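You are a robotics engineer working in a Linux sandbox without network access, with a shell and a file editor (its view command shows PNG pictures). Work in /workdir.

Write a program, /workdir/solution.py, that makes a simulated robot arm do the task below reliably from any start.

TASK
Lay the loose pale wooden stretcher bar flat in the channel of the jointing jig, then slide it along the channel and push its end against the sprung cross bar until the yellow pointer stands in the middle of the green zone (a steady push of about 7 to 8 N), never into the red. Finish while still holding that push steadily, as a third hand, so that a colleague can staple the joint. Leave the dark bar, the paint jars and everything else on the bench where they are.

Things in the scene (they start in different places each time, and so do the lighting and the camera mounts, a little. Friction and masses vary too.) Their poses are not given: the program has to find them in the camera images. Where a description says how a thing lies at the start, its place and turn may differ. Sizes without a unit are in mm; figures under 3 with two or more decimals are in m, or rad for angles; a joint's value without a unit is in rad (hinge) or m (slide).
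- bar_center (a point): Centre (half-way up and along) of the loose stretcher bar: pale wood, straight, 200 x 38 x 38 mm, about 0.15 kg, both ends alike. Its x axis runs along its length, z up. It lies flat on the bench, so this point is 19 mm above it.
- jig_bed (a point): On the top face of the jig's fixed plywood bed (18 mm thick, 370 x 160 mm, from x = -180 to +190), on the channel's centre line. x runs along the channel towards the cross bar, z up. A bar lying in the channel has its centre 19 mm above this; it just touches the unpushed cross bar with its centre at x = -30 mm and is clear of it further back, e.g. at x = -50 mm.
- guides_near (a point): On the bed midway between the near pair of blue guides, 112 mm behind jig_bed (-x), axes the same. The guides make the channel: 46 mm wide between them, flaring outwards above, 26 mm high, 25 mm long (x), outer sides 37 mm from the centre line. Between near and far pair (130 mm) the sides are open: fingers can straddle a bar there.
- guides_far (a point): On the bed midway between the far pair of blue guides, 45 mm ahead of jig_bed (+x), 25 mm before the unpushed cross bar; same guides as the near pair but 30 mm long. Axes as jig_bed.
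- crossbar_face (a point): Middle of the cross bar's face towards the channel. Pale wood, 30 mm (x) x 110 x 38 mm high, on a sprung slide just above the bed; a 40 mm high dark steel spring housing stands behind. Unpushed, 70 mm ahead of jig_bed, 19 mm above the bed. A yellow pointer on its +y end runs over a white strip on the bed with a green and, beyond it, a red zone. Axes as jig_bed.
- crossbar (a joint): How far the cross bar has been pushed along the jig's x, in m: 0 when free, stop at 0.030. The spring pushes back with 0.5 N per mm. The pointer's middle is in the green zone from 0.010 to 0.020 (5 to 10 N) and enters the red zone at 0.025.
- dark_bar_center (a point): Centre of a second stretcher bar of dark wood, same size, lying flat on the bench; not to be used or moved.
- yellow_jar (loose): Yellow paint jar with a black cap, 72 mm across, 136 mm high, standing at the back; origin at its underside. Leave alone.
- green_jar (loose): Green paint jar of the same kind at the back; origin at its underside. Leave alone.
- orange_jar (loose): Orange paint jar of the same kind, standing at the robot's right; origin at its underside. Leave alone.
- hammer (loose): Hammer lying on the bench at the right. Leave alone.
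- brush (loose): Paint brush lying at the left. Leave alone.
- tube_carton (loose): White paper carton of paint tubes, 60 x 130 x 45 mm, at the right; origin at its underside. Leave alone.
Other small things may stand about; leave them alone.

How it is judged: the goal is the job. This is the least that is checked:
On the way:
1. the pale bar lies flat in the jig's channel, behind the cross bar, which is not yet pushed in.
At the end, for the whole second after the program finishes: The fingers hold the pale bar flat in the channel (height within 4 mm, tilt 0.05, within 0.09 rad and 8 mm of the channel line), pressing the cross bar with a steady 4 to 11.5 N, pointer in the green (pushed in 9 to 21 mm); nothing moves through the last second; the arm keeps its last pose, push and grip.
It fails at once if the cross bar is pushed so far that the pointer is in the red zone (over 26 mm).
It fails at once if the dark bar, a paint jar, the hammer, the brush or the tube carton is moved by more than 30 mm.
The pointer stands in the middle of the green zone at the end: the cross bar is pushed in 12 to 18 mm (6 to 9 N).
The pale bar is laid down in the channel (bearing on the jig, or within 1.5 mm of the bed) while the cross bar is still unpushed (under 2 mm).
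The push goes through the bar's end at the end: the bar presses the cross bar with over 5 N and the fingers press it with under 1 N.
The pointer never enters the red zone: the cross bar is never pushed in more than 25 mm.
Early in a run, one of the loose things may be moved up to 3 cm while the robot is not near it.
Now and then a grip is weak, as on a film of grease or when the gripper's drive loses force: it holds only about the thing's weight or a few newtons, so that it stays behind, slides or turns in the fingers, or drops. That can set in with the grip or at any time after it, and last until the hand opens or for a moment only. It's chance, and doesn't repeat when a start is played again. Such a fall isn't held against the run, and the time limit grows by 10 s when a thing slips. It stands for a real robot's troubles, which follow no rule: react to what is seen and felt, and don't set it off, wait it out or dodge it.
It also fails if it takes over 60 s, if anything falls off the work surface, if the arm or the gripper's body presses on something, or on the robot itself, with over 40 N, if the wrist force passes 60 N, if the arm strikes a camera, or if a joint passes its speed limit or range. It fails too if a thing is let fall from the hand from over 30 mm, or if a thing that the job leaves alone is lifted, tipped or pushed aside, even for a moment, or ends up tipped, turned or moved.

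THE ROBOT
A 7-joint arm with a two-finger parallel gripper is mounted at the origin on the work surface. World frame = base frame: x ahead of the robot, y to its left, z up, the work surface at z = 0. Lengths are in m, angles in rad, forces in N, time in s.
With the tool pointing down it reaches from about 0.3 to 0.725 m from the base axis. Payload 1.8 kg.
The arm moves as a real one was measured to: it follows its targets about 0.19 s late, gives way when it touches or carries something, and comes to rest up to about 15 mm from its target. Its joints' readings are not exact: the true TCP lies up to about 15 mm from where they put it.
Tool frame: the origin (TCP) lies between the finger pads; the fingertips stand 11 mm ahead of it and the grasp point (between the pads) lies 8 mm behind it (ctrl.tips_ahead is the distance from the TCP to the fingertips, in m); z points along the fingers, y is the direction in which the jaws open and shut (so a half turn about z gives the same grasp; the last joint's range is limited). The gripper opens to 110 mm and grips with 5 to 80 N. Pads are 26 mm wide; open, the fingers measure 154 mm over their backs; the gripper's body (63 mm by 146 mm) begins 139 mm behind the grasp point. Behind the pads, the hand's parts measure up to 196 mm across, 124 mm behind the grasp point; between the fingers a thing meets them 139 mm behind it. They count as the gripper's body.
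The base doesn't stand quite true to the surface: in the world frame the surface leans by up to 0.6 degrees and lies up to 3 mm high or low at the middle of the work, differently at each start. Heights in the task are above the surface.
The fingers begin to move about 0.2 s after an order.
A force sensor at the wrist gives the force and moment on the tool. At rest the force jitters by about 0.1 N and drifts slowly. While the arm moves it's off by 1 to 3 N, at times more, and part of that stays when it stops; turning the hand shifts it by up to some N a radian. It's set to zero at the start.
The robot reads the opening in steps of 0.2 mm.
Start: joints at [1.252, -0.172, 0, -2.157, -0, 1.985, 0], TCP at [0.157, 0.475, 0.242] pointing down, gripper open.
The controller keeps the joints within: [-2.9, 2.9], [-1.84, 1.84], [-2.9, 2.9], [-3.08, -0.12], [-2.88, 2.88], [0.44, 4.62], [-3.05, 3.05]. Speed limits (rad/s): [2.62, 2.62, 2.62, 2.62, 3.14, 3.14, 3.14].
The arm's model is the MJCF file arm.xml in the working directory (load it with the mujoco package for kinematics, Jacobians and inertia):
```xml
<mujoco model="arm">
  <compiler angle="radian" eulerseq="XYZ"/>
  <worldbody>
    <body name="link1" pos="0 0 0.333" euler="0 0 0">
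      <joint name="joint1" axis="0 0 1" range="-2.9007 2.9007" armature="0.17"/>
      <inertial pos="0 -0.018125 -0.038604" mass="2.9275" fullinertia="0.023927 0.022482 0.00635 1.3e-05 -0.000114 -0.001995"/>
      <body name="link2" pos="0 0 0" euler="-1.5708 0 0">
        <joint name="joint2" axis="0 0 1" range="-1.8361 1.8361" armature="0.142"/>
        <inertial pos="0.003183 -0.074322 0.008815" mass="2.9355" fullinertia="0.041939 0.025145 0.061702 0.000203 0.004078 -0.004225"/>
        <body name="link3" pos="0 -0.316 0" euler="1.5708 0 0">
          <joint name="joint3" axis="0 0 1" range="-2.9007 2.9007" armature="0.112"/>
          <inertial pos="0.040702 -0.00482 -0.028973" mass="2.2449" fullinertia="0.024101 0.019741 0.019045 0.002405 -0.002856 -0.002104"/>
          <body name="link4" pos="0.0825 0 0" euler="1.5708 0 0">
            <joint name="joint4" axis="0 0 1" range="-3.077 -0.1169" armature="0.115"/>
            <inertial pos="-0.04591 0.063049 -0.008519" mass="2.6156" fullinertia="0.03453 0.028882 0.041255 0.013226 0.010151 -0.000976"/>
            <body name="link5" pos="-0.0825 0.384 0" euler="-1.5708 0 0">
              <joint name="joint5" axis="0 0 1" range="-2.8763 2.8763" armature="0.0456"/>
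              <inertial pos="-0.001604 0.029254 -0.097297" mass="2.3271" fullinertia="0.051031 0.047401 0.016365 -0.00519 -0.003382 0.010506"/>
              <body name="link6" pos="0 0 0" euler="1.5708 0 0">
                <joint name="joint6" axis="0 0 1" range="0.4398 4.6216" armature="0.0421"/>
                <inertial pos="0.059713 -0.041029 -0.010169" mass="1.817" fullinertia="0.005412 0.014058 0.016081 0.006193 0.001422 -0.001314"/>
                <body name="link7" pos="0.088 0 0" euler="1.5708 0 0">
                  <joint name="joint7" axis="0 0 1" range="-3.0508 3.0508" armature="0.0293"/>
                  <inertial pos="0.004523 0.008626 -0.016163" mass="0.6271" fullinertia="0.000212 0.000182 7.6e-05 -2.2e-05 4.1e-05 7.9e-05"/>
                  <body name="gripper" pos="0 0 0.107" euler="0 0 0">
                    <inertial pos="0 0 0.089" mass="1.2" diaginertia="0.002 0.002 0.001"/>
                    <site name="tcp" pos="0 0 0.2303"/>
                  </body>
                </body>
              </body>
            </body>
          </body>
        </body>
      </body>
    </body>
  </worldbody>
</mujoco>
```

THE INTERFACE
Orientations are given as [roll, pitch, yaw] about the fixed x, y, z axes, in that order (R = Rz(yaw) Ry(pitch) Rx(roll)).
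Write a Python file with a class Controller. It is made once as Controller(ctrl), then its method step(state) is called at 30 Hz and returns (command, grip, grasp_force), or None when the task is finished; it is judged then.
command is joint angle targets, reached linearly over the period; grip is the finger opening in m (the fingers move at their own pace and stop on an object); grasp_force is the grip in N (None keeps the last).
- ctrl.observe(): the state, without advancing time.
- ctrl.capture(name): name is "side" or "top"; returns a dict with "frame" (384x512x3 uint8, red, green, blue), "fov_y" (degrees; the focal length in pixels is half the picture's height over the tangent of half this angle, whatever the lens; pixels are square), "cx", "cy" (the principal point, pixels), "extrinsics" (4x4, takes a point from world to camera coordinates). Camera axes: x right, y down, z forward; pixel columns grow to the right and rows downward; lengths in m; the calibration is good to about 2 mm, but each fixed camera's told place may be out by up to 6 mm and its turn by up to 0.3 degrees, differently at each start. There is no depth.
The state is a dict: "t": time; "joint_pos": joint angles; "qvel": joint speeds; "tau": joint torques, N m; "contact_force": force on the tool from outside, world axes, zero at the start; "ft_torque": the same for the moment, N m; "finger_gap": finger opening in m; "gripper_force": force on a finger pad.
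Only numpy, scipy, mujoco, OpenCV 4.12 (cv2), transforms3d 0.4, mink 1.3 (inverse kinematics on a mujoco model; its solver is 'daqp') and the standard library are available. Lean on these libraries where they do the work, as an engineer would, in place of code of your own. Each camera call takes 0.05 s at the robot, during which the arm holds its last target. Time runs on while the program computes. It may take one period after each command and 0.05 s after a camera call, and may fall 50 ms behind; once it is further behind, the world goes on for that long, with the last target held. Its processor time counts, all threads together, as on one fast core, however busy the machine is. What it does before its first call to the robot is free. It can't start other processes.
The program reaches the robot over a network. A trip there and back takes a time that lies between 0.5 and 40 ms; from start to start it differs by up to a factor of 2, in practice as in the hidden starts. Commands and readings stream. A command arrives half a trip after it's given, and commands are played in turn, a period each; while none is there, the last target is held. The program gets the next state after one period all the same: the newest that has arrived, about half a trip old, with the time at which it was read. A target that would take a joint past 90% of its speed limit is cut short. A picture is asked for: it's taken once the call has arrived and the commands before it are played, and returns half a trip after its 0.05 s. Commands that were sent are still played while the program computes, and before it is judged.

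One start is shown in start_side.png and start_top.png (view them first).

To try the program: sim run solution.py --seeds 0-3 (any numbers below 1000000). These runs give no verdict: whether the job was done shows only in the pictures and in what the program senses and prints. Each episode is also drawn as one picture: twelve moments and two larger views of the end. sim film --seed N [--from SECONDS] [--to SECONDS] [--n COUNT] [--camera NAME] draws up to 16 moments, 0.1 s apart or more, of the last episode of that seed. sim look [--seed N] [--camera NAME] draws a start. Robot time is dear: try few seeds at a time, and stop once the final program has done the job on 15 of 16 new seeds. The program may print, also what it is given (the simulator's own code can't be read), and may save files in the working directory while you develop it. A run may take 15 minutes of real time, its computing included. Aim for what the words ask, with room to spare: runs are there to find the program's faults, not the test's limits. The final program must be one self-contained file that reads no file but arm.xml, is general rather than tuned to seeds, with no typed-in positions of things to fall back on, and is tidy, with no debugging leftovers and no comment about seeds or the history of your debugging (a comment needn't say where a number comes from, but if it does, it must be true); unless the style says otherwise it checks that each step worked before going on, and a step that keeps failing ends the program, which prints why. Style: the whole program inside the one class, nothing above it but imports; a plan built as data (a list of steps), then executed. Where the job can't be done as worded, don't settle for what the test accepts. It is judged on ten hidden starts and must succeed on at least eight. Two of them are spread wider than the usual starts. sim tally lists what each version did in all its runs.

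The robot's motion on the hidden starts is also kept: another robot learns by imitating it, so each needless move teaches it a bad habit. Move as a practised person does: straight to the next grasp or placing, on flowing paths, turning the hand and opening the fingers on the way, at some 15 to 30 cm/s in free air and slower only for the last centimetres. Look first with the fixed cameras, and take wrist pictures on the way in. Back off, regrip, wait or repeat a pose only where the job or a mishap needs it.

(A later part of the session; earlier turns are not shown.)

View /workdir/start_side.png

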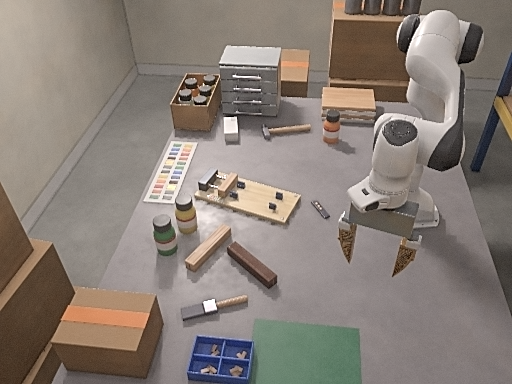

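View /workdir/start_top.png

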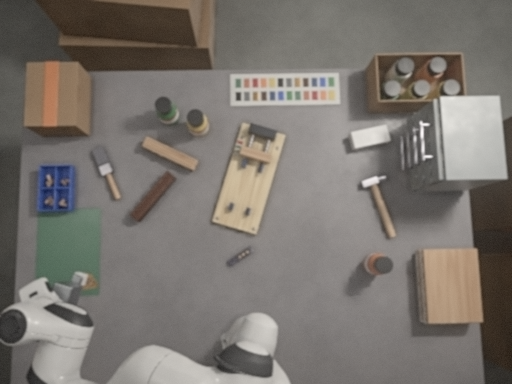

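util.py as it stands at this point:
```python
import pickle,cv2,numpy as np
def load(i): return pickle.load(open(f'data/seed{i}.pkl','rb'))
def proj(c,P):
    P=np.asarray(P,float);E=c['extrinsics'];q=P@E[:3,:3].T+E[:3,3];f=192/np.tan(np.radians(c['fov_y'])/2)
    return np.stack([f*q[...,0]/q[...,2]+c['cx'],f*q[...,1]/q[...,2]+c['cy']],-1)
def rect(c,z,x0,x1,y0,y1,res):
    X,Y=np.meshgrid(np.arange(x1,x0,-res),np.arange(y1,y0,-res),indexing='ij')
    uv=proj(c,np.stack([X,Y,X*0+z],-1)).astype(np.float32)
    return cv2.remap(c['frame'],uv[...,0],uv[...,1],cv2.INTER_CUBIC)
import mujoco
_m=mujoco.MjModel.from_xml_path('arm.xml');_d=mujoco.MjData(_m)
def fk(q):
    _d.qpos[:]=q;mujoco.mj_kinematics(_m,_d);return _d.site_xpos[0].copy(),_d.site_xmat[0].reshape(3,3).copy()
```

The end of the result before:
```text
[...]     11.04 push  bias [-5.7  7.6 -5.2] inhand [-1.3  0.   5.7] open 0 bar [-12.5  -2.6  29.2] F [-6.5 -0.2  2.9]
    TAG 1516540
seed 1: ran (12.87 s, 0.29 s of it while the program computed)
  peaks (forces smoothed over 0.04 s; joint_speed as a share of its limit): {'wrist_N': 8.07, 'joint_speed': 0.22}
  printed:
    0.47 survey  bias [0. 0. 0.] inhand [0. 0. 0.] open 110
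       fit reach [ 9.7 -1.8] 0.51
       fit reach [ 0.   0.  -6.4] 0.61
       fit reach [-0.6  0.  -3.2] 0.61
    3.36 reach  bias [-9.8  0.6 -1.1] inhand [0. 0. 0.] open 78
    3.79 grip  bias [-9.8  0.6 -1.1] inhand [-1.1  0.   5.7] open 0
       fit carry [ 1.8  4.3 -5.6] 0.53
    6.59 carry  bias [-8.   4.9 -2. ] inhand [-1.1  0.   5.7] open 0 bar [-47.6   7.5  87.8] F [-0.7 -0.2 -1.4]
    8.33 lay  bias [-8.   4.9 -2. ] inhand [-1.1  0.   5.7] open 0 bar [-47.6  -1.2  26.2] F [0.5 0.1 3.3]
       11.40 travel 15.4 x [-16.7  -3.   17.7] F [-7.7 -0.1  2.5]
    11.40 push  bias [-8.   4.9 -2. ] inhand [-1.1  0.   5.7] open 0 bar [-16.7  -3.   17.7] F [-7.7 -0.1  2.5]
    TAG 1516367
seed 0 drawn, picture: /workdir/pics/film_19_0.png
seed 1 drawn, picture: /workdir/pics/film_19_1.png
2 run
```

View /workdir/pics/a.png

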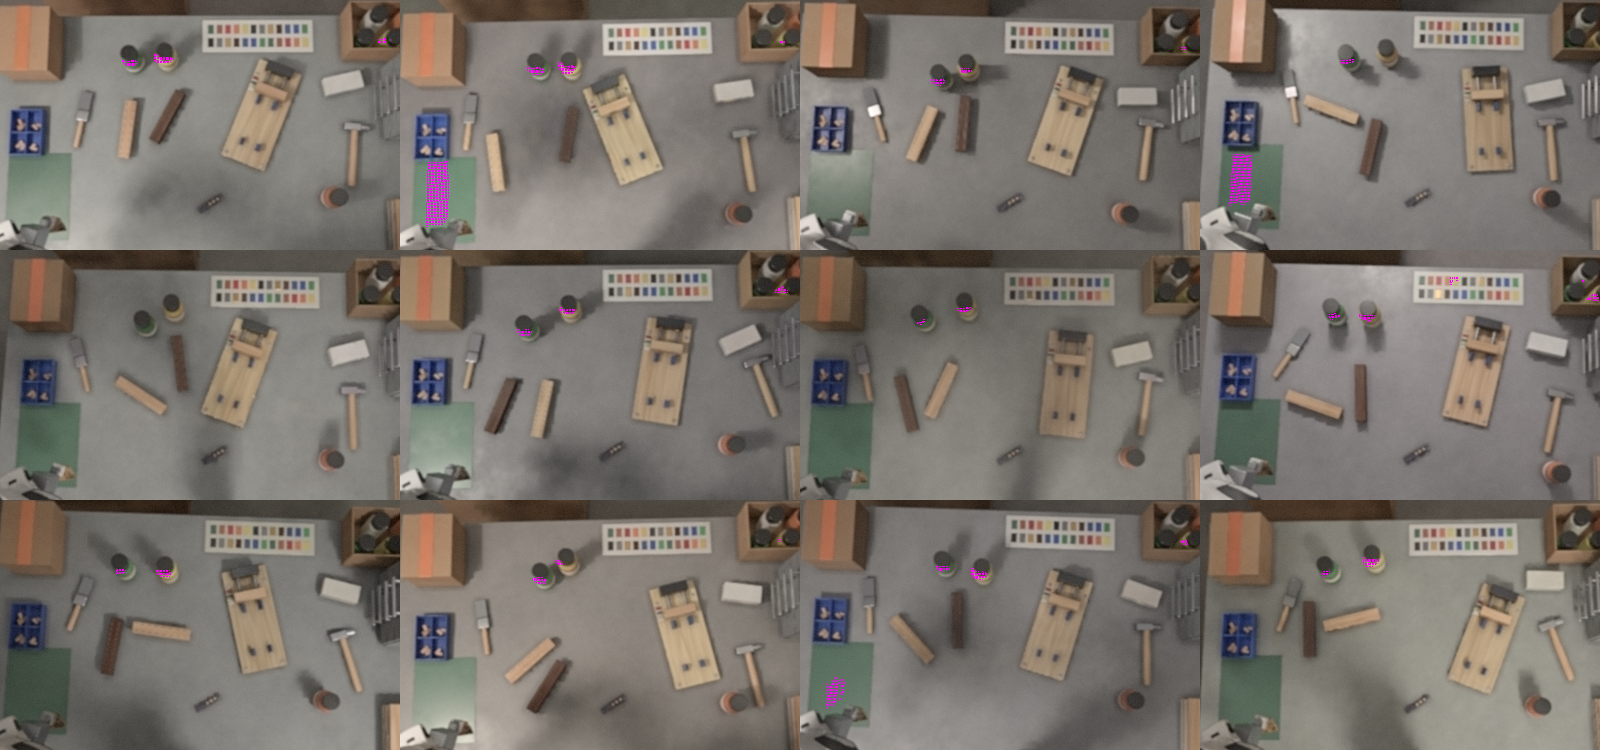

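```bash
cd /workdir; cat > show.py <<'E'
from util import *
import sys
from scipy.spatial.transform import Rotation as Rot
np.set_printoptions(precision=1,suppress=True,linewidth=220,floatmode='fixed',sign=' ')
D=pickle.load(open(f'data/run{sys.argv[1]}.pkl','rb'));t0,t1,n=float(sys.argv[2]),float(sys.argv[3]),int(sys.argv[4]);J=Rot.from_euler('z',D['jig'][3]).as_matrix();pp=None
for l in D['log'][::n]:
    if t0<=l['t']<=t1:
        p,R=fk(l['joint_pos']);e=Rot.from_matrix(R@(Rot.from_euler('z',l['due'][3]).as_matrix()*[1,-1,-1]).T).as_rotvec()@J
        v=0 if pp is None else np.linalg.norm(p-pp[0])/(l['t']-pp[1]);pp=p,l['t']
        print('%.2f %s %s v%.2f'%(l['t'],l['phase'][:5],l['mode'][:4],v),'bj',l['bj']*1e3,'err',(p-l['due'][:3])@J*1e3,(e*1e3).astype(int),'F',(l['contact_force']-l['tare'])@J,'M',(l['ft_torque']@J*100).astype(int),'trim',(l['trim'][:3]@J*1e3).astype(int),'g %.1f %.0f'%(l['finger_gap']*1e3,l['gripper_force']))
E
python show.py 0 0 13 3; python show.py 1 7 13 3
cat > zoom.py <<'E'
from util import *
import sys
ims=[]
for a in sys.argv[1:]:
    D=pickle.load(open(f'data/run{a}.pkl','rb'));c=D['pics'][-1];u,v=proj(c,D['jig'][:3]+[0,0,.02]).astype(int)
    ims.append(cv2.resize(c['frame'][v-35:v+35,u-56:u+56],None,fx=9 if len(sys.argv)<6 else 4.5,fy=9 if len(sys.argv)<6 else 4.5,interpolation=cv2.INTER_CUBIC))
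n=2 if len(ims)<5 else 4
while len(ims)%n: ims.append(ims[0]*0)
cv2.imwrite('pics/a.png',np.vstack([np.hstack(ims[i:i+n]) for i in range(0,len(ims),n)])[:,:,::-1])
E
python zoom.py 0 1
```

View /workdir/pics/a.png

```text
0.00 surve free v0.00 bj [-616.8  426.0  224.7] err [ 0.0  0.0  0.0] [ 1  0  0] F [ 0.0  0.0  0.0] M [ 0  0  0] trim [ 0  0  0] g 110.4 0
0.52 reach free v0.00 bj [-616.8  426.0  224.7] err [ 0.0  0.0 -0.0] [ 1  0  0] F [ 0.1 -0.1 -0.0] M [ 0  0  1] trim [ 0  0  0] g 110.4 0
0.62 reach free v0.00 bj [-616.8  426.0  224.7] err [ 0.0  0.0  0.0] [ 1  0  0] F [-0.4 -0.1  0.0] M [ 0  4  0] trim [ 0  0  0] g 110.4 0
0.72 reach free v0.03 bj [-614.3  425.8  224.0] err [ 0.3 -0.1  0.1] [ 0  0  0] F [-1.5 -0.3  0.2] M [  0  14   1] trim [ 0  0  0] g 103.6 0
0.82 reach free v0.09 bj [-605.8  425.5  220.9] err [ 0.7 -0.1 -0.3] [ 0  0  0] F [-2.3 -0.2  0.8] M [  2  18   0] trim [ 0  0  0] g 80.9 0
0.92 reach free v0.17 bj [-589.8  424.7  215.4] err [ 0.8 -0.3 -0.5] [ 0  0  0] F [-1.4 -0.5 -0.5] M [-1 16  0] trim [ 0  0  0] g 77.2 0
1.02 reach free v0.24 bj [-567.3  423.8  207.7] err [ 0.6 -0.4 -0.5] [ 0  0  0] F [ 0.0  0.5  0.1] M [ 0  9  0] trim [ 0  0  0] g 76.8 0
1.12 reach free v0.27 bj [-541.6  422.9  198.9] err [ 0.1 -0.4 -0.5] [ 0  0  0] F [-0.7  0.3 -0.1] M [ 0  0  0] trim [ 0  0  0] g 76.8 0
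1.22 reach free v0.28 bj [-515.4  422.0  190.0] err [-0.3 -0.4 -0.4] [ 0  0  1] F [ 0.8  0.7 -0.8] M [ 0 -1 -1] trim [-1  0  0] g 76.8 0
1.32 reach free v0.28 bj [-489.2  421.0  181.3] err [-0.6 -0.4 -0.2] [ 0  0  2] F [-0.9 -0.4 -0.6] M [-1  0  0] trim [-1  0  0] g 76.8 0
1.42 reach free v0.28 bj [-463.0  419.8  172.3] err [-0.8 -0.6 -0.3] [ 0  0  3] F [-0.1 -0.0 -0.9] M [ 3 -1  0] trim [-1  0  0] g 76.8 0
1.52 reach free v0.28 bj [-436.9  418.0  162.9] err [-1.3 -1.4 -0.7] [ 1  0  4] F [ 0.5  0.9 -0.2] M [ 0  0  0] trim [-1  0  0] g 76.8 0
1.62 reach free v0.28 bj [-410.9  416.5  153.9] err [-1.8 -2.1 -0.8] [ 1  0  5] F [-0.0  0.4  0.4] M [ 0 -2  0] trim [-2  0  0] g 76.8 0
1.72 reach free v0.28 bj [-384.8  415.3  145.3] err [-2.3 -2.3 -0.5] [ 1  0  5] F [ 0.5  1.0 -0.3] M [ 2 -3 -1] trim [-2  0  0] g 76.8 0
1.82 reach free v0.28 bj [-358.7  414.3  136.7] err [-2.6 -2.4 -0.1] [ 1  0  6] F [ 0.3  0.0 -0.7] M [ 2 -3 -1] trim [-2  0  0] g 76.8 0
1.92 reach free v0.28 bj [-332.5  413.3  128.2] err [-3.0 -2.3  0.3] [ 1 -1  7] F [ 1.4  0.1  0.3] M [ 1 -4  0] trim [-2  0  1] g 76.8 0
2.02 reach free v0.28 bj [-306.3  412.4  119.5] err [-3.3 -2.3  0.6] [ 1 -1  8] F [ 0.7 -0.4  0.0] M [ 2 -4  0] trim [-2  0  1] g 76.8 0
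2.12 reach free v0.28 bj [-280.1  411.5  110.8] err [-3.6 -2.3  0.8] [ 1 -1  9] F [ 0.4 -0.8  0.6] M [ 2 -7  0] trim [-2  0  1] g 76.8 0
2.22 reach free v0.26 bj [-255.6  410.6  102.6] err [-4.2 -2.2  1.1] [ 1 -1 10] F [ 1.0 -1.4 -0.2] M [  3 -17   0] trim [-3  0  1] g 76.8 0
2.32 reach free v0.20 bj [-236.5  409.8   96.1] err [-4.7 -2.4  1.2] [ 0 -1 11] F [ 1.6  0.0  0.4] M [  0 -22  -1] trim [-3  1  1] g 76.8 0
2.42 reach free v0.13 bj [-224.6  409.6   91.6] err [-4.9 -2.1  1.0] [  0   0  12] F [ 2.1 -0.4 -0.3] M [  1 -23   0] trim [-3  1  1] g 76.8 0
2.52 reach free v0.06 bj [-219.6  409.9   88.0] err [-4.8 -1.6  0.5] [-1  0 13] F [ 1.5 -0.8 -0.2] M [  2 -17  -1] trim [-2  2  1] g 76.8 0
2.69 reach free v0.05 bj [-228.5  409.9   75.7] err [-4.1 -0.5 -4.0] [-1  0 14] F [-0.7  0.0 -0.3] M [ 3 -9  0] trim [-1  2  2] g 76.8 0
2.79 reach free v0.05 bj [-228.2  410.2   71.1] err [-3.8 -0.2 -3.7] [-2  0 14] F [-0.6  0.3 -0.6] M [ 3 -6  0] trim [-1  2  3] g 76.8 0
2.89 reach free v0.04 bj [-227.2  410.6   67.4] err [-3.2  0.1 -2.0] [-2  0 12] F [-1.0 -0.3  0.1] M [ 3 -1  0] trim [ 0  2  4] g 77.0 0
2.99 reach free v0.05 bj [-223.5  411.3   63.8] err [-2.5  0.1  0.2] [-1  0  8] F [-1.0 -0.4  0.2] M [ 1 -1  0] trim [ 0  2  4] g 77.8 0
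3.09 reach free v0.07 bj [-218.2  412.3   58.9] err [-1.6  0.2  2.2] [ 0  0  4] F [-0.2  0.9  0.6] M [  4 -14   0] trim [ 0  2  4] g 78.0 0
3.19 reach free v0.08 bj [-215.2  412.7   51.2] err [-1.0  0.1  3.4] [ 0 -1  2] F [-0.2 -0.4  0.6] M [  1 -12  -1] trim [ 0  2  4] g 78.0 0
3.29 reach free v0.10 bj [-214.3  413.2   41.3] err [-0.4  0.6  4.1] [ 0  0  1] F [-0.5  0.1  0.1] M [ 2 -6  0] trim [ 0  2  4] g 78.0 0
3.39 reach free v0.11 bj [-213.8  413.9   30.6] err [ 0.2  1.2  4.3] [ 0 -1  1] F [-0.9 -0.1  0.1] M [ 3 -6 -1] trim [ 0  1  4] g 78.0 0
3.49 reach free v0.10 bj [-213.5  414.2   20.6] err [ 0.5  1.6  4.2] [-1 -1  1] F [-0.9  0.6 -0.7] M [ 3 -4  0] trim [ 0  1  4] g 78.0 0
3.59 reach free v0.07 bj [-213.4  414.4   13.2] err [ 0.6  1.8  3.9] [-1 -1  1] F [-0.9  0.3 -0.7] M [ 4 -5 -1] trim [ 0  1  3] g 78.0 0
3.69 reach free v0.04 bj [-213.2  414.6    8.9] err [ 0.8  2.0  3.6] [ 0 -1  1] F [-0.6 -0.0 -0.6] M [ 3 -6  0] trim [ 0  0  3] g 78.0 0
3.79 grip free v0.02 bj [-213.1  414.6    7.3] err [ 0.8  2.0  3.2] [-1 -1  1] F [-0.7 -0.2 -0.5] M [-1 -2 -1] trim [ 0  0  2] g 78.0 0
3.89 grip free v0.00 bj [-213.1  414.5    7.2] err [ 0.9  1.8  3.2] [-1  0  1] F [-0.6  0.1 -0.3] M [ 3 -7 -2] trim [-1  0  1] g 78.0 0
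3.99 grip free v0.00 bj [-213.0  414.3    7.1] err [ 1.0  1.6  3.1] [-1  0  1] F [-0.7  0.3  0.1] M [ 2 -5  0] trim [-1  0  0] g 71.1 0
4.09 grip free v0.01 bj [-213.0  413.5    6.7] err [ 1.0  0.9  2.7] [-2  0  0] F [-1.6  2.0  3.2] M [ 81  26 -16] trim [-1  0  0] g 36.2 44
4.19 carry free v0.00 bj [-214.2  413.3    1.0] err [ 1.0  1.0  2.7] [-1  0  0] F [-1.1  0.3  2.1] M [ 16  13   0] trim [-1 -1  0] g 36.0 50
4.29 carry free v0.00 bj [-214.2  413.3    1.0] err [ 1.0  1.0  2.7] [-1  0  0] F [-1.0  0.4  2.1] M [14  9 -2] trim [-1 -1 -1] g 36.0 50
4.39 carry free v0.01 bj [-214.0  413.5    1.5] err [ 1.2  1.2  2.0] [-1  0  0] F [-0.8  0.2 -3.0] M [ 3 -7 -1] trim [-2 -1 -1] g 36.0 50
4.49 carry free v0.04 bj [-213.9  413.5    5.8] err [ 1.3  1.2 -0.7] [ 0 -1  0] F [-0.5  0.6 -3.7] M [ 6 -9  0] trim [-2 -1 -1] g 36.0 50
4.59 carry free v0.12 bj [-214.4  412.8   17.4] err [ 0.8  0.5 -4.1] [ 0 -1  0] F [-0.3  0.2 -4.0] M [ 5 -9  0] trim [-2 -1 -1] g 36.0 50
4.69 carry free v0.18 bj [-215.3  411.7   35.5] err [-0.1 -0.6 -6.8] [ 0 -1  0] F [-0.8 -0.9 -2.3] M [ 3 -6 -2] trim [-2 -1 -1] g 36.0 50
4.79 carry free v0.21 bj [-215.8  410.5   56.1] err [-0.6 -1.5 -7.8] [ 0  0  0] F [-1.3  0.5 -1.8] M [11  0 -1] trim [-2 -1 -1] g 36.0 50
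4.89 carry free v0.18 bj [-214.2  406.2   73.7] err [-0.6 -2.1 -7.4] [ 0  0 -2] F [-1.1  1.3 -0.4] M [22  1 -1] trim [-2 -1 -1] g 36.0 50
4.99 carry free v0.16 bj [-209.5  395.8   84.7] err [-0.1 -2.0 -6.1] [ 0  0 -2] F [-0.6  1.9 -0.4] M [25  1 -1] trim [-2 -1 -1] g 36.0 50
5.09 carry free v0.19 bj [-201.6  378.7   88.6] err [ 0.6 -1.2 -4.8] [ 0  0 -3] F [-1.5  1.3 -2.2] M [21 -1  0] trim [-2  0 -1] g 36.0 50
5.19 carry free v0.25 bj [-192.0  355.3   89.3] err [ 0.7 -0.7 -4.3] [ 0  0 -3] F [-0.6 -0.8 -2.2] M [ 8 -5  0] trim [-2  0 -1] g 36.0 50
5.29 carry free v0.28 bj [-181.7  329.7   89.4] err [ 0.6 -0.3 -4.4] [-1  0 -3] F [ 0.1 -0.2 -2.4] M [ 5 -9  0] trim [-2  0 -1] g 36.0 50
5.39 carry free v0.28 bj [-171.5  304.0   89.4] err [ 0.4 -0.1 -4.6] [-1  1 -3] F [-1.2  0.6 -2.7] M [ 1 -9  0] trim [-2  0  0] g 36.0 50
5.49 carry free v0.28 bj [-161.3  278.2   89.5] err [ 0.2  0.0 -4.6] [-1  1 -3] F [-0.7 -0.5 -1.4] M [ 2 -9  0] trim [-2  0  0] g 36.0 50
5.59 carry free v0.28 bj [-151.2  252.4   89.9] err [-0.1  0.2 -4.4] [-1  2 -2] F [-1.5  0.3 -1.5] M [ 3 -9  0] trim [-2  0  0] g 36.0 50
5.69 carry free v0.28 bj [-141.0  226.6   90.4] err [-0.4  0.4 -4.1] [-1  2 -2] F [-0.4  0.3 -1.0] M [  1 -10   0] trim [-2  0  0] g 36.0 50
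5.79 carry free v0.28 bj [-131.0  200.8   90.9] err [-0.7  0.6 -3.8] [-1  2 -2] F [-0.0 -0.6 -1.4] M [  1 -10   0] trim [-3  0  0] g 36.0 50
5.89 carry free v0.28 bj [-121.0  174.9   91.4] err [-1.2  0.7 -3.4] [-1  2 -1] F [-0.1 -0.9 -1.2] M [  1 -11   0] trim [-3  1  0] g 36.0 50
5.99 carry free v0.28 bj [-111.1  149.1   91.9] err [-1.7  0.8 -3.1] [-1  3 -1] F [-0.0  0.9 -1.6] M [ 0 -7  0] trim [-3  1  0] g 36.0 50
6.09 carry free v0.28 bj [-100.8  123.5   92.3] err [-1.8  1.2 -2.9] [-1  2 -1] F [ 0.6  1.1 -1.7] M [ 11 -35  -2] trim [-3  1  0] g 36.0 50
6.19 carry free v0.28 bj [-91.1  97.6  92.3] err [-2.5  1.3 -3.1] [ 0  2  0] F [-0.6 -0.7 -1.7] M [-1 -7 -1] trim [-3  1  0] g 36.0 50
6.29 carry free v0.28 bj [-81.6  71.7  92.5] err [-3.4  1.3 -3.1] [ 0  2  0] F [-1.1 -1.1 -1.4] M [-1 -8 -1] trim [-3  1  0] g 36.0 50
6.39 carry free v0.27 bj [-72.2  46.6  92.9] err [-4.2  1.7 -2.8] [ 0  1  0] F [-0.4 -1.1 -2.2] M [-13 -13   0] trim [-3  2  0] g 36.0 50
6.49 carry free v0.23 bj [-64.0  25.4  93.5] err [-4.7  2.1 -2.4] [ 0  1  1] F [-0.9 -1.7 -2.7] M [-23 -16  -1] trim [-3  2  0] g 36.0 50
6.59 carry free v0.15 bj [-58.2  11.2  93.8] err [-4.7  2.5 -2.1] [ 0  0  2] F [-0.3 -1.9 -2.2] M [-23 -15   0] trim [-2  3  0] g 36.0 50
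6.69 carry free v0.08 bj [-55.0   4.3  93.0] err [-4.3  2.7 -2.1] [ 0  0  2] F [ 0.3 -0.8 -1.5] M [-18 -15  -3] trim [-1  3  1] g 36.0 50
6.79 carry free v0.03 bj [-54.1   2.9  90.7] err [-4.0  2.9 -2.1] [ 0  0  2] F [-0.8 -0.6 -1.9] M [-7 -8  1] trim [ 0  2  2] g 36.0 50
6.97 lay free v0.04 bj [-50.4   9.0  83.4] err [-2.5  3.0 -4.6] [ 0  1  2] F [-0.6 -0.3 -1.9] M [-4 -9 -1] trim [ 0  2  2] g 36.0 50
7.07 lay free v0.03 bj [-49.8   9.1  80.4] err [-1.9  3.1 -3.3] [ 0  1  2] F [-0.8 -0.2 -2.1] M [-1 -8  0] trim [ 0  1  4] g 36.0 50
7.17 lay free v0.02 bj [-49.2   8.8  78.2] err [-1.3  3.0 -1.4] [ 0  1  1] F [ 0.0  0.4  0.5] M [ 2 -7  0] trim [ 0  1  4] g 36.0 50
7.27 lay free v0.04 bj [-48.4   6.9  74.9] err [ 0.0  2.5  0.9] [ 0  1  1] F [ 0.0 -0.1 -0.1] M [  4 -11   0] trim [ 0  0  4] g 36.0 50
7.37 lay free v0.06 bj [-48.0   3.8  69.6] err [ 1.3  1.7  2.6] [ 0  0  1] F [ 0.0 -0.2 -0.1] M [-5 -9  0] trim [ 0  0  4] g 36.0 50
7.47 lay free v0.06 bj [-47.9   1.3  64.2] err [ 1.9  0.9  3.4] [ 0  0  1] F [-0.1 -0.0 -0.3] M [ -7 -10  -1] trim [ 0  0  4] g 36.0 50
7.57 lay free v0.05 bj [-48.0   0.5  59.6] err [ 2.0  0.5  3.3] [ 0  0  0] F [ 0.1  0.1 -0.1] M [-5 -8 -1] trim [ 0  0  4] g 36.0 50
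7.67 lay free v0.04 bj [-48.3   0.5  55.1] err [ 1.7  0.5  2.8] [ 0  0  0] F [-0.2 -0.2 -0.2] M [-3 -9  0] trim [ 0  0  3] g 36.0 50
7.77 lay free v0.05 bj [-48.6   0.4  50.6] err [ 1.4  0.4  2.3] [ 0  0  0] F [ 0.0 -0.0  0.2] M [-1 -9  0] trim [ 0  0  3] g 36.0 50
7.87 lay guid v0.05 bj [-49.0   0.4  46.1] err [ 1.0  0.4  1.8] [ 0  0  0] F [ 0.3 -0.0  0.5] M [ 0 -7  0] trim [-1  0  3] g 36.0 50
7.97 lay guid v0.04 bj [-49.4   0.3  41.8] err [ 0.6  0.3  1.4] [ 0  0  0] F [ 0.0 -0.2  0.2] M [-1 -8 -1] trim [-1  0  3] g 36.0 50
8.07 lay guid v0.04 bj [-49.7   0.3  37.6] err [ 0.3  0.3  1.3] [ 0  0  0] F [-0.1  0.1  0.2] M [-1 -7 -1] trim [-1  0  3] g 36.0 50
8.17 lay guid v0.04 bj [-49.9   0.2  33.6] err [ 0.1  0.2  1.3] [ 0  0  0] F [-0.2 -0.4  0.3] M [-2 -8 -1] trim [-1  0  3] g 36.0 50
8.27 lay guid v0.04 bj [-49.6  -0.3  30.1] err [ 0.4 -0.3  1.8] [ 0  0 -1] F [-0.1 -1.9  1.6] M [-58 -14 -14] trim [-1  0  3] g 36.0 50
8.37 lay bear v0.02 bj [-49.1  -1.4  28.6] err [ 0.9 -1.4  1.6] [ 0 -2 -3] F [-0.7 -1.8  7.3] M [-34  53  -5] trim [-1  0  4] g 36.0 50
8.47 lay bear v0.00 bj [-49.0  -1.4  28.7] err [ 1.0 -1.4  1.7] [ 0 -2 -3] F [-1.2 -1.6  7.3] M [-26  61  -7] trim [-1 -1  7] g 36.0 50
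8.57 push bear v0.00 bj [-49.0  -1.4  28.7] err [ 1.0 -1.4  1.7] [ 0 -2 -3] F [-0.8 -1.2  5.0] M [-22  47  -7] trim [-2 -1  9] g 36.0 50
8.67 push bear v0.00 bj [-49.0  -1.4  28.8] err [ 1.0 -1.4  1.8] [ 0 -2 -3] F [-0.7 -0.9  3.5] M [-10  37  -7] trim [-2 -2 10] g 36.0 50
8.77 push bear v0.00 bj [-48.9  -1.4  28.9] err [ 0.9 -1.4  1.9] [ 0 -2 -3] F [-0.4 -0.5  2.6] M [ 0 23 -4] trim [-2 -2 10] g 36.0 50
8.87 push bear v0.01 bj [-49.1  -1.4  29.4] err [-0.2 -1.4  2.4] [ 0  0 -3] F [-0.1 -0.3  0.1] M [ 0 -7  0] trim [-2 -2 10] g 36.0 50
8.97 push bear v0.01 bj [-48.8  -1.6  30.2] err [-2.0 -1.6  3.2] [ 0  2 -3] F [-0.3 -0.7  0.4] M [-1 -4  0] trim [-2 -2  9] g 36.0 50
9.07 push bear v0.02 bj [-47.1  -1.8  31.0] err [-3.1 -1.8  4.0] [ 0  3 -1] F [-0.3 -0.7  0.3] M [-2 -5  0] trim [-2 -2  8] g 36.0 50
9.17 push bear v0.03 bj [-44.4  -1.9  31.0] err [-3.4 -1.9  4.0] [ 0  2  0] F [ 0.1 -0.3  0.2] M [-2 -9 -1] trim [-1 -2  7] g 36.0 50
9.27 push bear v0.03 bj [-41.4  -2.1  30.3] err [-3.3 -2.1  3.3] [ 0  2  0] F [ 0.2 -0.2  0.6] M [ 0 -8 -2] trim [-1 -2  6] g 36.0 50
9.37 push bear v0.03 bj [-38.1  -2.2  29.1] err [-3.1 -2.2  2.1] [ 0  1  0] F [ 0.2 -0.1  0.1] M [-1 -8 -1] trim [ 0 -2  5] g 36.0 50
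9.47 push bear v0.03 bj [-34.9  -2.4  29.0] err [-2.9 -2.4  2.0] [ 0  2  0] F [ 0.1 -0.5  0.7] M [-1 -3  0] trim [ 0 -2  5] g 36.0 50
9.57 push bear v0.04 bj [-31.4  -2.5  28.9] err [-2.4 -2.5  1.9] [ 0  1  0] F [-0.1 -0.5  1.6] M [-4 12  0] trim [ 0 -2  4] g 36.0 50
9.67 push bear v0.03 bj [-28.0  -2.6  28.9] err [-2.0 -2.6  1.9] [ 0  0  0] F [-0.5 -0.8  2.5] M [-1 23  0] trim [ 0 -2  4] g 36.0 50
9.77 push bear v0.04 bj [-23.8  -2.5  29.0] err [-0.8 -2.5  2.0] [ 0 -1  0] F [-1.8 -0.3  2.4] M [ 2 65 -3] trim [ 0 -2  4] g 36.0 50
9.87 push bear v0.04 bj [-20.2  -2.6  29.0] err [-0.0 -2.6  2.0] [ 0 -2  0] F [-2.8 -0.3  3.5] M [  3 113  -3] trim [ 0 -2  4] g 36.0 50
9.97 push bear v0.02 bj [-18.3  -2.6  29.1] err [-0.1 -2.5  2.1] [ 0 -1  0] F [-4.5 -0.7  2.2] M [ -5 145  -7] trim [ 0 -2  4] g 36.0 50
10.07 push bear v0.02 bj [-16.6  -2.5  29.2] err [ 0.5 -2.5  2.2] [ 0 -3 -1] F [-4.6 -0.3  1.9] M [  0 166  -5] trim [ 0 -2  4] g 36.0 50
10.17 push bear v0.00 bj [-16.4  -2.6  29.2] err [ 0.6 -2.5  2.2] [ 0 -3 -1] F [-4.6 -0.0  1.2] M [  7 161  -5] trim [ 0 -2  4] g 36.0 50
10.34 push bear v0.00 bj [-16.4  -2.6  29.2] err [ 0.6 -2.6  2.2] [ 0 -3 -1] F [-4.5 -0.1  1.2] M [  5 160  -5] trim [ 0 -2  3] g 36.0 50
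10.44 push bear v0.00 bj [-16.4  -2.6  29.2] err [ 0.6 -2.6  2.2] [ 0 -3 -1] F [-4.6  0.0  1.3] M [  6 161  -5] trim [ 0 -2  2] g 36.0 50
10.54 push bear v0.00 bj [-16.2  -2.5  29.2] err [ 0.6 -2.5  2.2] [ 0 -3 -1] F [-5.4 -0.3  2.3] M [ -2 188  -7] trim [ 0 -2  2] g 36.0 50
10.64 push bear v0.02 bj [-14.4  -2.5  29.2] err [ 1.4 -2.5  2.2] [ 0 -4 -1] F [-6.0 -0.6  4.1] M [  2 224  -6] trim [ 0 -2  2] g 36.0 50
10.74 push bear v0.01 bj [-13.5  -2.6  29.2] err [ 0.5 -2.6  2.2] [ 0 -1 -1] F [-6.2 -0.3  4.2] M [  4 218  -8] trim [-1 -2  3] g 36.0 50
10.84 push bear v0.01 bj [-12.9  -2.6  29.2] err [-0.3 -2.6  2.2] [ 0  0 -1] F [-6.4 -0.4  3.6] M [ -1 217  -9] trim [-1 -2  4] g 36.0 50
10.94 push bear v0.00 bj [-12.5  -2.6  29.2] err [-0.5 -2.6  2.2] [ 0  0 -2] F [-6.4 -0.2  2.9] M [ -1 212  -8] trim [-1 -2  4] g 36.0 50
11.04 push stil v0.00 bj [-12.5  -2.6  29.2] err [-0.5 -2.6  2.2] [ 0  0 -1] F [-6.5 -0.1  2.9] M [  1 214  -9] trim [-1 -2  4] g 36.0 50
7.00 lay free v0.00 bj [-46.0   4.3  75.2] err [ 1.7  1.9  1.1] [ 0  0 -1] F [ 0.1 -0.3  0.1] M [-2 -4  0] trim [ 0  0  4] g 36.0 50
7.10 lay free v0.06 bj [-47.0   1.7  69.5] err [ 1.9  0.5  2.7] [ 0  0  0] F [-0.4  0.2 -0.3] M [-6  0  0] trim [ 0  0  4] g 36.0 50
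7.20 lay free v0.06 bj [-48.0  -0.2  64.1] err [ 1.8 -0.4  3.4] [ 0  0  0] F [-0.1 -0.2 -0.3] M [-8  1  1] trim [ 0  0  4] g 36.0 50
7.30 lay free v0.05 bj [-48.5  -0.6  59.6] err [ 1.5 -0.6  3.3] [ 0  0  0] F [-0.0 -0.1  0.1] M [-5  0  0] trim [ 0  0  3] g 36.0 50
7.40 lay free v0.04 bj [-48.7  -0.5  55.2] err [ 1.3 -0.5  2.8] [ 0  0  0] F [ 0.2  0.0 -0.1] M [-1 -3  0] trim [-1  0  3] g 36.0 50
7.50 lay free v0.05 bj [-49.0  -0.4  50.7] err [ 1.0 -0.4  2.3] [ 0  0  0] F [-0.0  0.1  0.2] M [-2  0  1] trim [-1  0  3] g 36.0 50
7.60 lay guid v0.04 bj [-49.4  -0.2  46.2] err [ 0.6 -0.2  1.9] [ 0  0  0] F [ 0.0  0.1 -0.4] M [-4  1  1] trim [-1  0  2] g 36.0 50
7.70 lay guid v0.04 bj [-49.6  -0.1  41.9] err [ 0.4 -0.1  1.5] [ 0  0  0] F [ 0.0 -0.1 -0.1] M [-4 -1  2] trim [-1  0  2] g 36.0 50
7.80 lay guid v0.04 bj [-49.8  -0.0  37.7] err [ 0.2 -0.0  1.3] [ 0  0  0] F [-0.1  0.1  0.3] M [-2 -1  0] trim [-1  0  2] g 36.0 50
7.90 lay guid v0.04 bj [-49.9   0.0  33.6] err [ 0.1  0.0  1.3] [ 0  0  0] F [-0.0  0.1 -0.1] M [-3 -1 -1] trim [-1  0  2] g 36.0 50
8.00 lay guid v0.04 bj [-49.8  -0.1  29.7] err [ 0.2 -0.1  1.4] [ 0  0  0] F [ 0.0 -0.4  0.3] M [-23   2   2] trim [-1  0  2] g 36.0 50
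8.10 lay bear v0.03 bj [-49.0  -0.5  27.0] err [ 1.0 -0.5  1.4] [-1 -2  0] F [-1.2  0.2  3.9] M [ 6  7  3] trim [-1  0  2] g 36.0 50
8.20 lay bear v0.02 bj [-47.8  -1.1  26.1] err [ 2.2 -1.1  0.4] [-3 -5  0] F [-1.0  0.5  4.7] M [ 14   9   4] trim [-2  0  3] g 36.0 50
8.30 lay bear v0.00 bj [-47.6  -1.2  26.2] err [ 2.4 -1.2  0.5] [-3 -6  0] F [ 0.3  0.3  3.4] M [ 10 -35   0] trim [-2  0  4] g 35.8 50
8.40 push bear v0.00 bj [-47.6  -1.2  26.2] err [ 2.4 -1.2  0.6] [-3 -6  0] F [ 0.5  0.1  3.2] M [  5 -39   0] trim [-3  0  4] g 35.8 50
8.50 push bear v0.00 bj [-47.6  -1.2  26.2] err [ 2.4 -1.2  0.6] [-3 -6  0] F [ 0.4  0.2  3.2] M [  8 -34  -1] trim [-4  0  4] g 35.8 50
8.60 push bear v0.00 bj [-47.5  -1.3  26.4] err [ 2.1 -1.2  0.7] [-3 -6  0] F [-0.2  0.6  2.5] M [ 15 -16   3] trim [-4  0  5] g 35.8 50
8.70 push bear v0.01 bj [-47.5  -1.2  27.0] err [ 0.8 -1.2  1.3] [-2 -4  0] F [ 0.1 -0.1  1.0] M [ -7 -14  -2] trim [-5  0  5] g 35.8 50
8.80 push bear v0.00 bj [-47.7  -1.1  27.4] err [-1.8 -1.1  1.7] [ 0  0  0] F [-0.3  0.0  1.1] M [-5 -1  0] trim [-5  0  4] g 35.8 50
8.90 push bear v0.01 bj [-47.2  -1.4  27.6] err [-4.2 -1.4  1.9] [ 2  5  0] F [-0.8  0.3  1.5] M [ 4  4  1] trim [-4  0  3] g 35.8 50
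9.00 push bear v0.02 bj [-45.5  -2.0  27.6] err [-5.5 -2.1  2.0] [ 2  6  0] F [-0.7  0.1  1.3] M [ 1  3  1] trim [-3  0  3] g 35.8 50
9.10 push bear v0.03 bj [-42.7  -2.8  27.4] err [-5.7 -2.8  1.7] [ 2  5  0] F [-0.4 -0.6  0.3] M [-16   1  -5] trim [-2  0  2] g 36.0 50
9.20 push bear v0.03 bj [-39.9  -3.2  26.1] err [-5.8 -3.2  0.4] [ 2  6  1] F [ 0.1 -0.5  0.2] M [-24   2  -4] trim [-1  0  1] g 36.0 50
9.30 push bear v0.04 bj [-36.7  -3.1  24.3] err [-5.7 -3.1 -1.4] [ 3  7  1] F [ 0.1 -0.3 -0.2] M [-29   1  -5] trim [ 0  0  0] g 36.0 50
9.40 push bear v0.04 bj [-33.0  -3.2  22.9] err [-5.0 -3.2 -2.8] [ 3  7  0] F [-0.1 -0.3 -0.5] M [-23  -3  -3] trim [ 0  0 -1] g 36.0 50
9.50 push bear v0.04 bj [-29.6  -3.0  21.4] err [-4.6 -3.0 -4.3] [ 3  7  0] F [-1.5 -0.8  0.1] M [-34  51  -7] trim [ 1  0 -2] g 36.0 50
9.60 push bear v0.03 bj [-27.4  -2.9  19.7] err [-5.3 -2.9 -6.0] [ 3  9  0] F [-2.6 -0.3  0.6] M [-29  83  -6] trim [ 2  0 -3] g 36.0 50
9.70 push bear v0.02 bj [-26.0  -2.8  18.2] err [-6.1 -2.9 -7.5] [  4  10   0] F [-3.1 -0.5  1.9] M [-28 121  -7] trim [ 3  0 -4] g 36.0 50
9.80 push bear v0.01 bj [-25.1  -2.9  17.7] err [-6.3 -2.9 -8.0] [  4  10   0] F [-4.1 -0.5  2.3] M [-26 144  -7] trim [ 5  0 -4] g 36.0 50
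9.90 push bear v0.00 bj [-24.8  -2.9  17.7] err [-6.3 -2.9 -7.9] [  4  10   0] F [-3.9 -0.9  0.8] M [-43 135  -9] trim [ 6  0 -5] g 36.0 50
10.00 push bear v0.00 bj [-24.5  -2.9  17.8] err [-6.0 -2.9 -7.9] [ 3  9  0] F [-4.0 -1.0 -0.4] M [-45 144 -12] trim [ 8  0 -6] g 36.0 50
10.10 push bear v0.01 bj [-23.8  -2.9  17.8] err [-5.4 -2.9 -7.9] [ 3  8  0] F [-4.2 -1.0  0.4] M [-42 158 -13] trim [ 9  0 -7] g 36.0 50
10.20 push bear v0.01 bj [-23.0  -2.9  17.7] err [-4.5 -2.9 -7.9] [ 2  6  1] F [-4.7 -0.9  1.7] M [-36 179 -12] trim [11  0 -8] g 36.0 50
10.30 push bear v0.01 bj [-22.0  -2.9  17.7] err [-3.6 -2.9 -8.0] [ 1  3  2] F [-5.2 -1.0  2.0] M [-32 199 -13] trim [11  0 -8] g 36.0 50
10.40 push bear v0.01 bj [-21.1  -2.9  17.7] err [-2.7 -2.9 -8.0] [ 0  1  2] F [-5.8 -0.7  2.4] M [-30 218 -12] trim [12  0 -8] g 36.0 50
10.50 push bear v0.01 bj [-20.4  -3.0  17.7] err [-2.0 -2.9 -8.0] [ 0  0  3] F [-6.0 -0.6  2.7] M [-29 232 -11] trim [13  0 -8] g 36.0 50
10.60 push bear v0.01 bj [-19.8  -3.0  17.7] err [-1.4 -3.0 -8.0] [-1 -1  3] F [-6.2 -0.5  2.5] M [-27 244 -12] trim [13  0 -8] g 36.0 50
10.70 push bear v0.00 bj [-19.3  -3.0  17.7] err [-0.9 -3.0 -8.0] [-1 -2  4] F [-6.7 -0.5  2.6] M [-25 251 -12] trim [13  0 -8] g 36.0 50
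10.80 push bear v0.01 bj [-18.8  -3.1  17.7] err [-0.4 -3.0 -8.0] [-1 -2  4] F [-7.0 -0.3  2.6] M [-22 261 -12] trim [14  0 -8] g 36.0 50
10.90 push bear v0.01 bj [-18.2  -3.1  17.7] err [ 0.1 -3.1 -8.0] [-1 -2  4] F [-7.0 -0.3  2.9] M [-19 270 -10] trim [14  0 -8] g 36.0 50
11.00 push bear v0.00 bj [-17.8  -3.1  17.7] err [ 0.6 -3.1 -8.0] [-1 -2  4] F [-7.3 -0.4  2.7] M [-18 277  -9] trim [13  0 -8] g 36.0 50
11.10 push bear v0.00 bj [-17.4  -3.1  17.7] err [ 1.0 -3.1 -8.0] [-1 -3  4] F [-7.5 -0.2  2.7] M [-14 281  -8] trim [13  0 -8] g 36.0 50
11.20 push bear v0.00 bj [-17.1  -3.1  17.7] err [ 1.3 -3.0 -8.0] [-2 -3  3] F [-7.6 -0.1  2.6] M [-12 285  -7] trim [13  0 -8] g 36.0 50
11.30 push bear v0.00 bj [-16.9  -3.0  17.7] err [ 1.5 -3.0 -8.0] [-2 -3  3] F [-7.8 -0.1  2.5] M [-10 290  -5] trim [13  0 -8] g 36.0 50
11.40 push stil v0.00 bj [-16.7  -3.0  17.7] err [ 1.7 -3.0 -8.0] [-2 -3  3] F [-7.7 -0.2  2.5] M [ -9 291  -4] trim [12  0 -8] g 36.0 50
```

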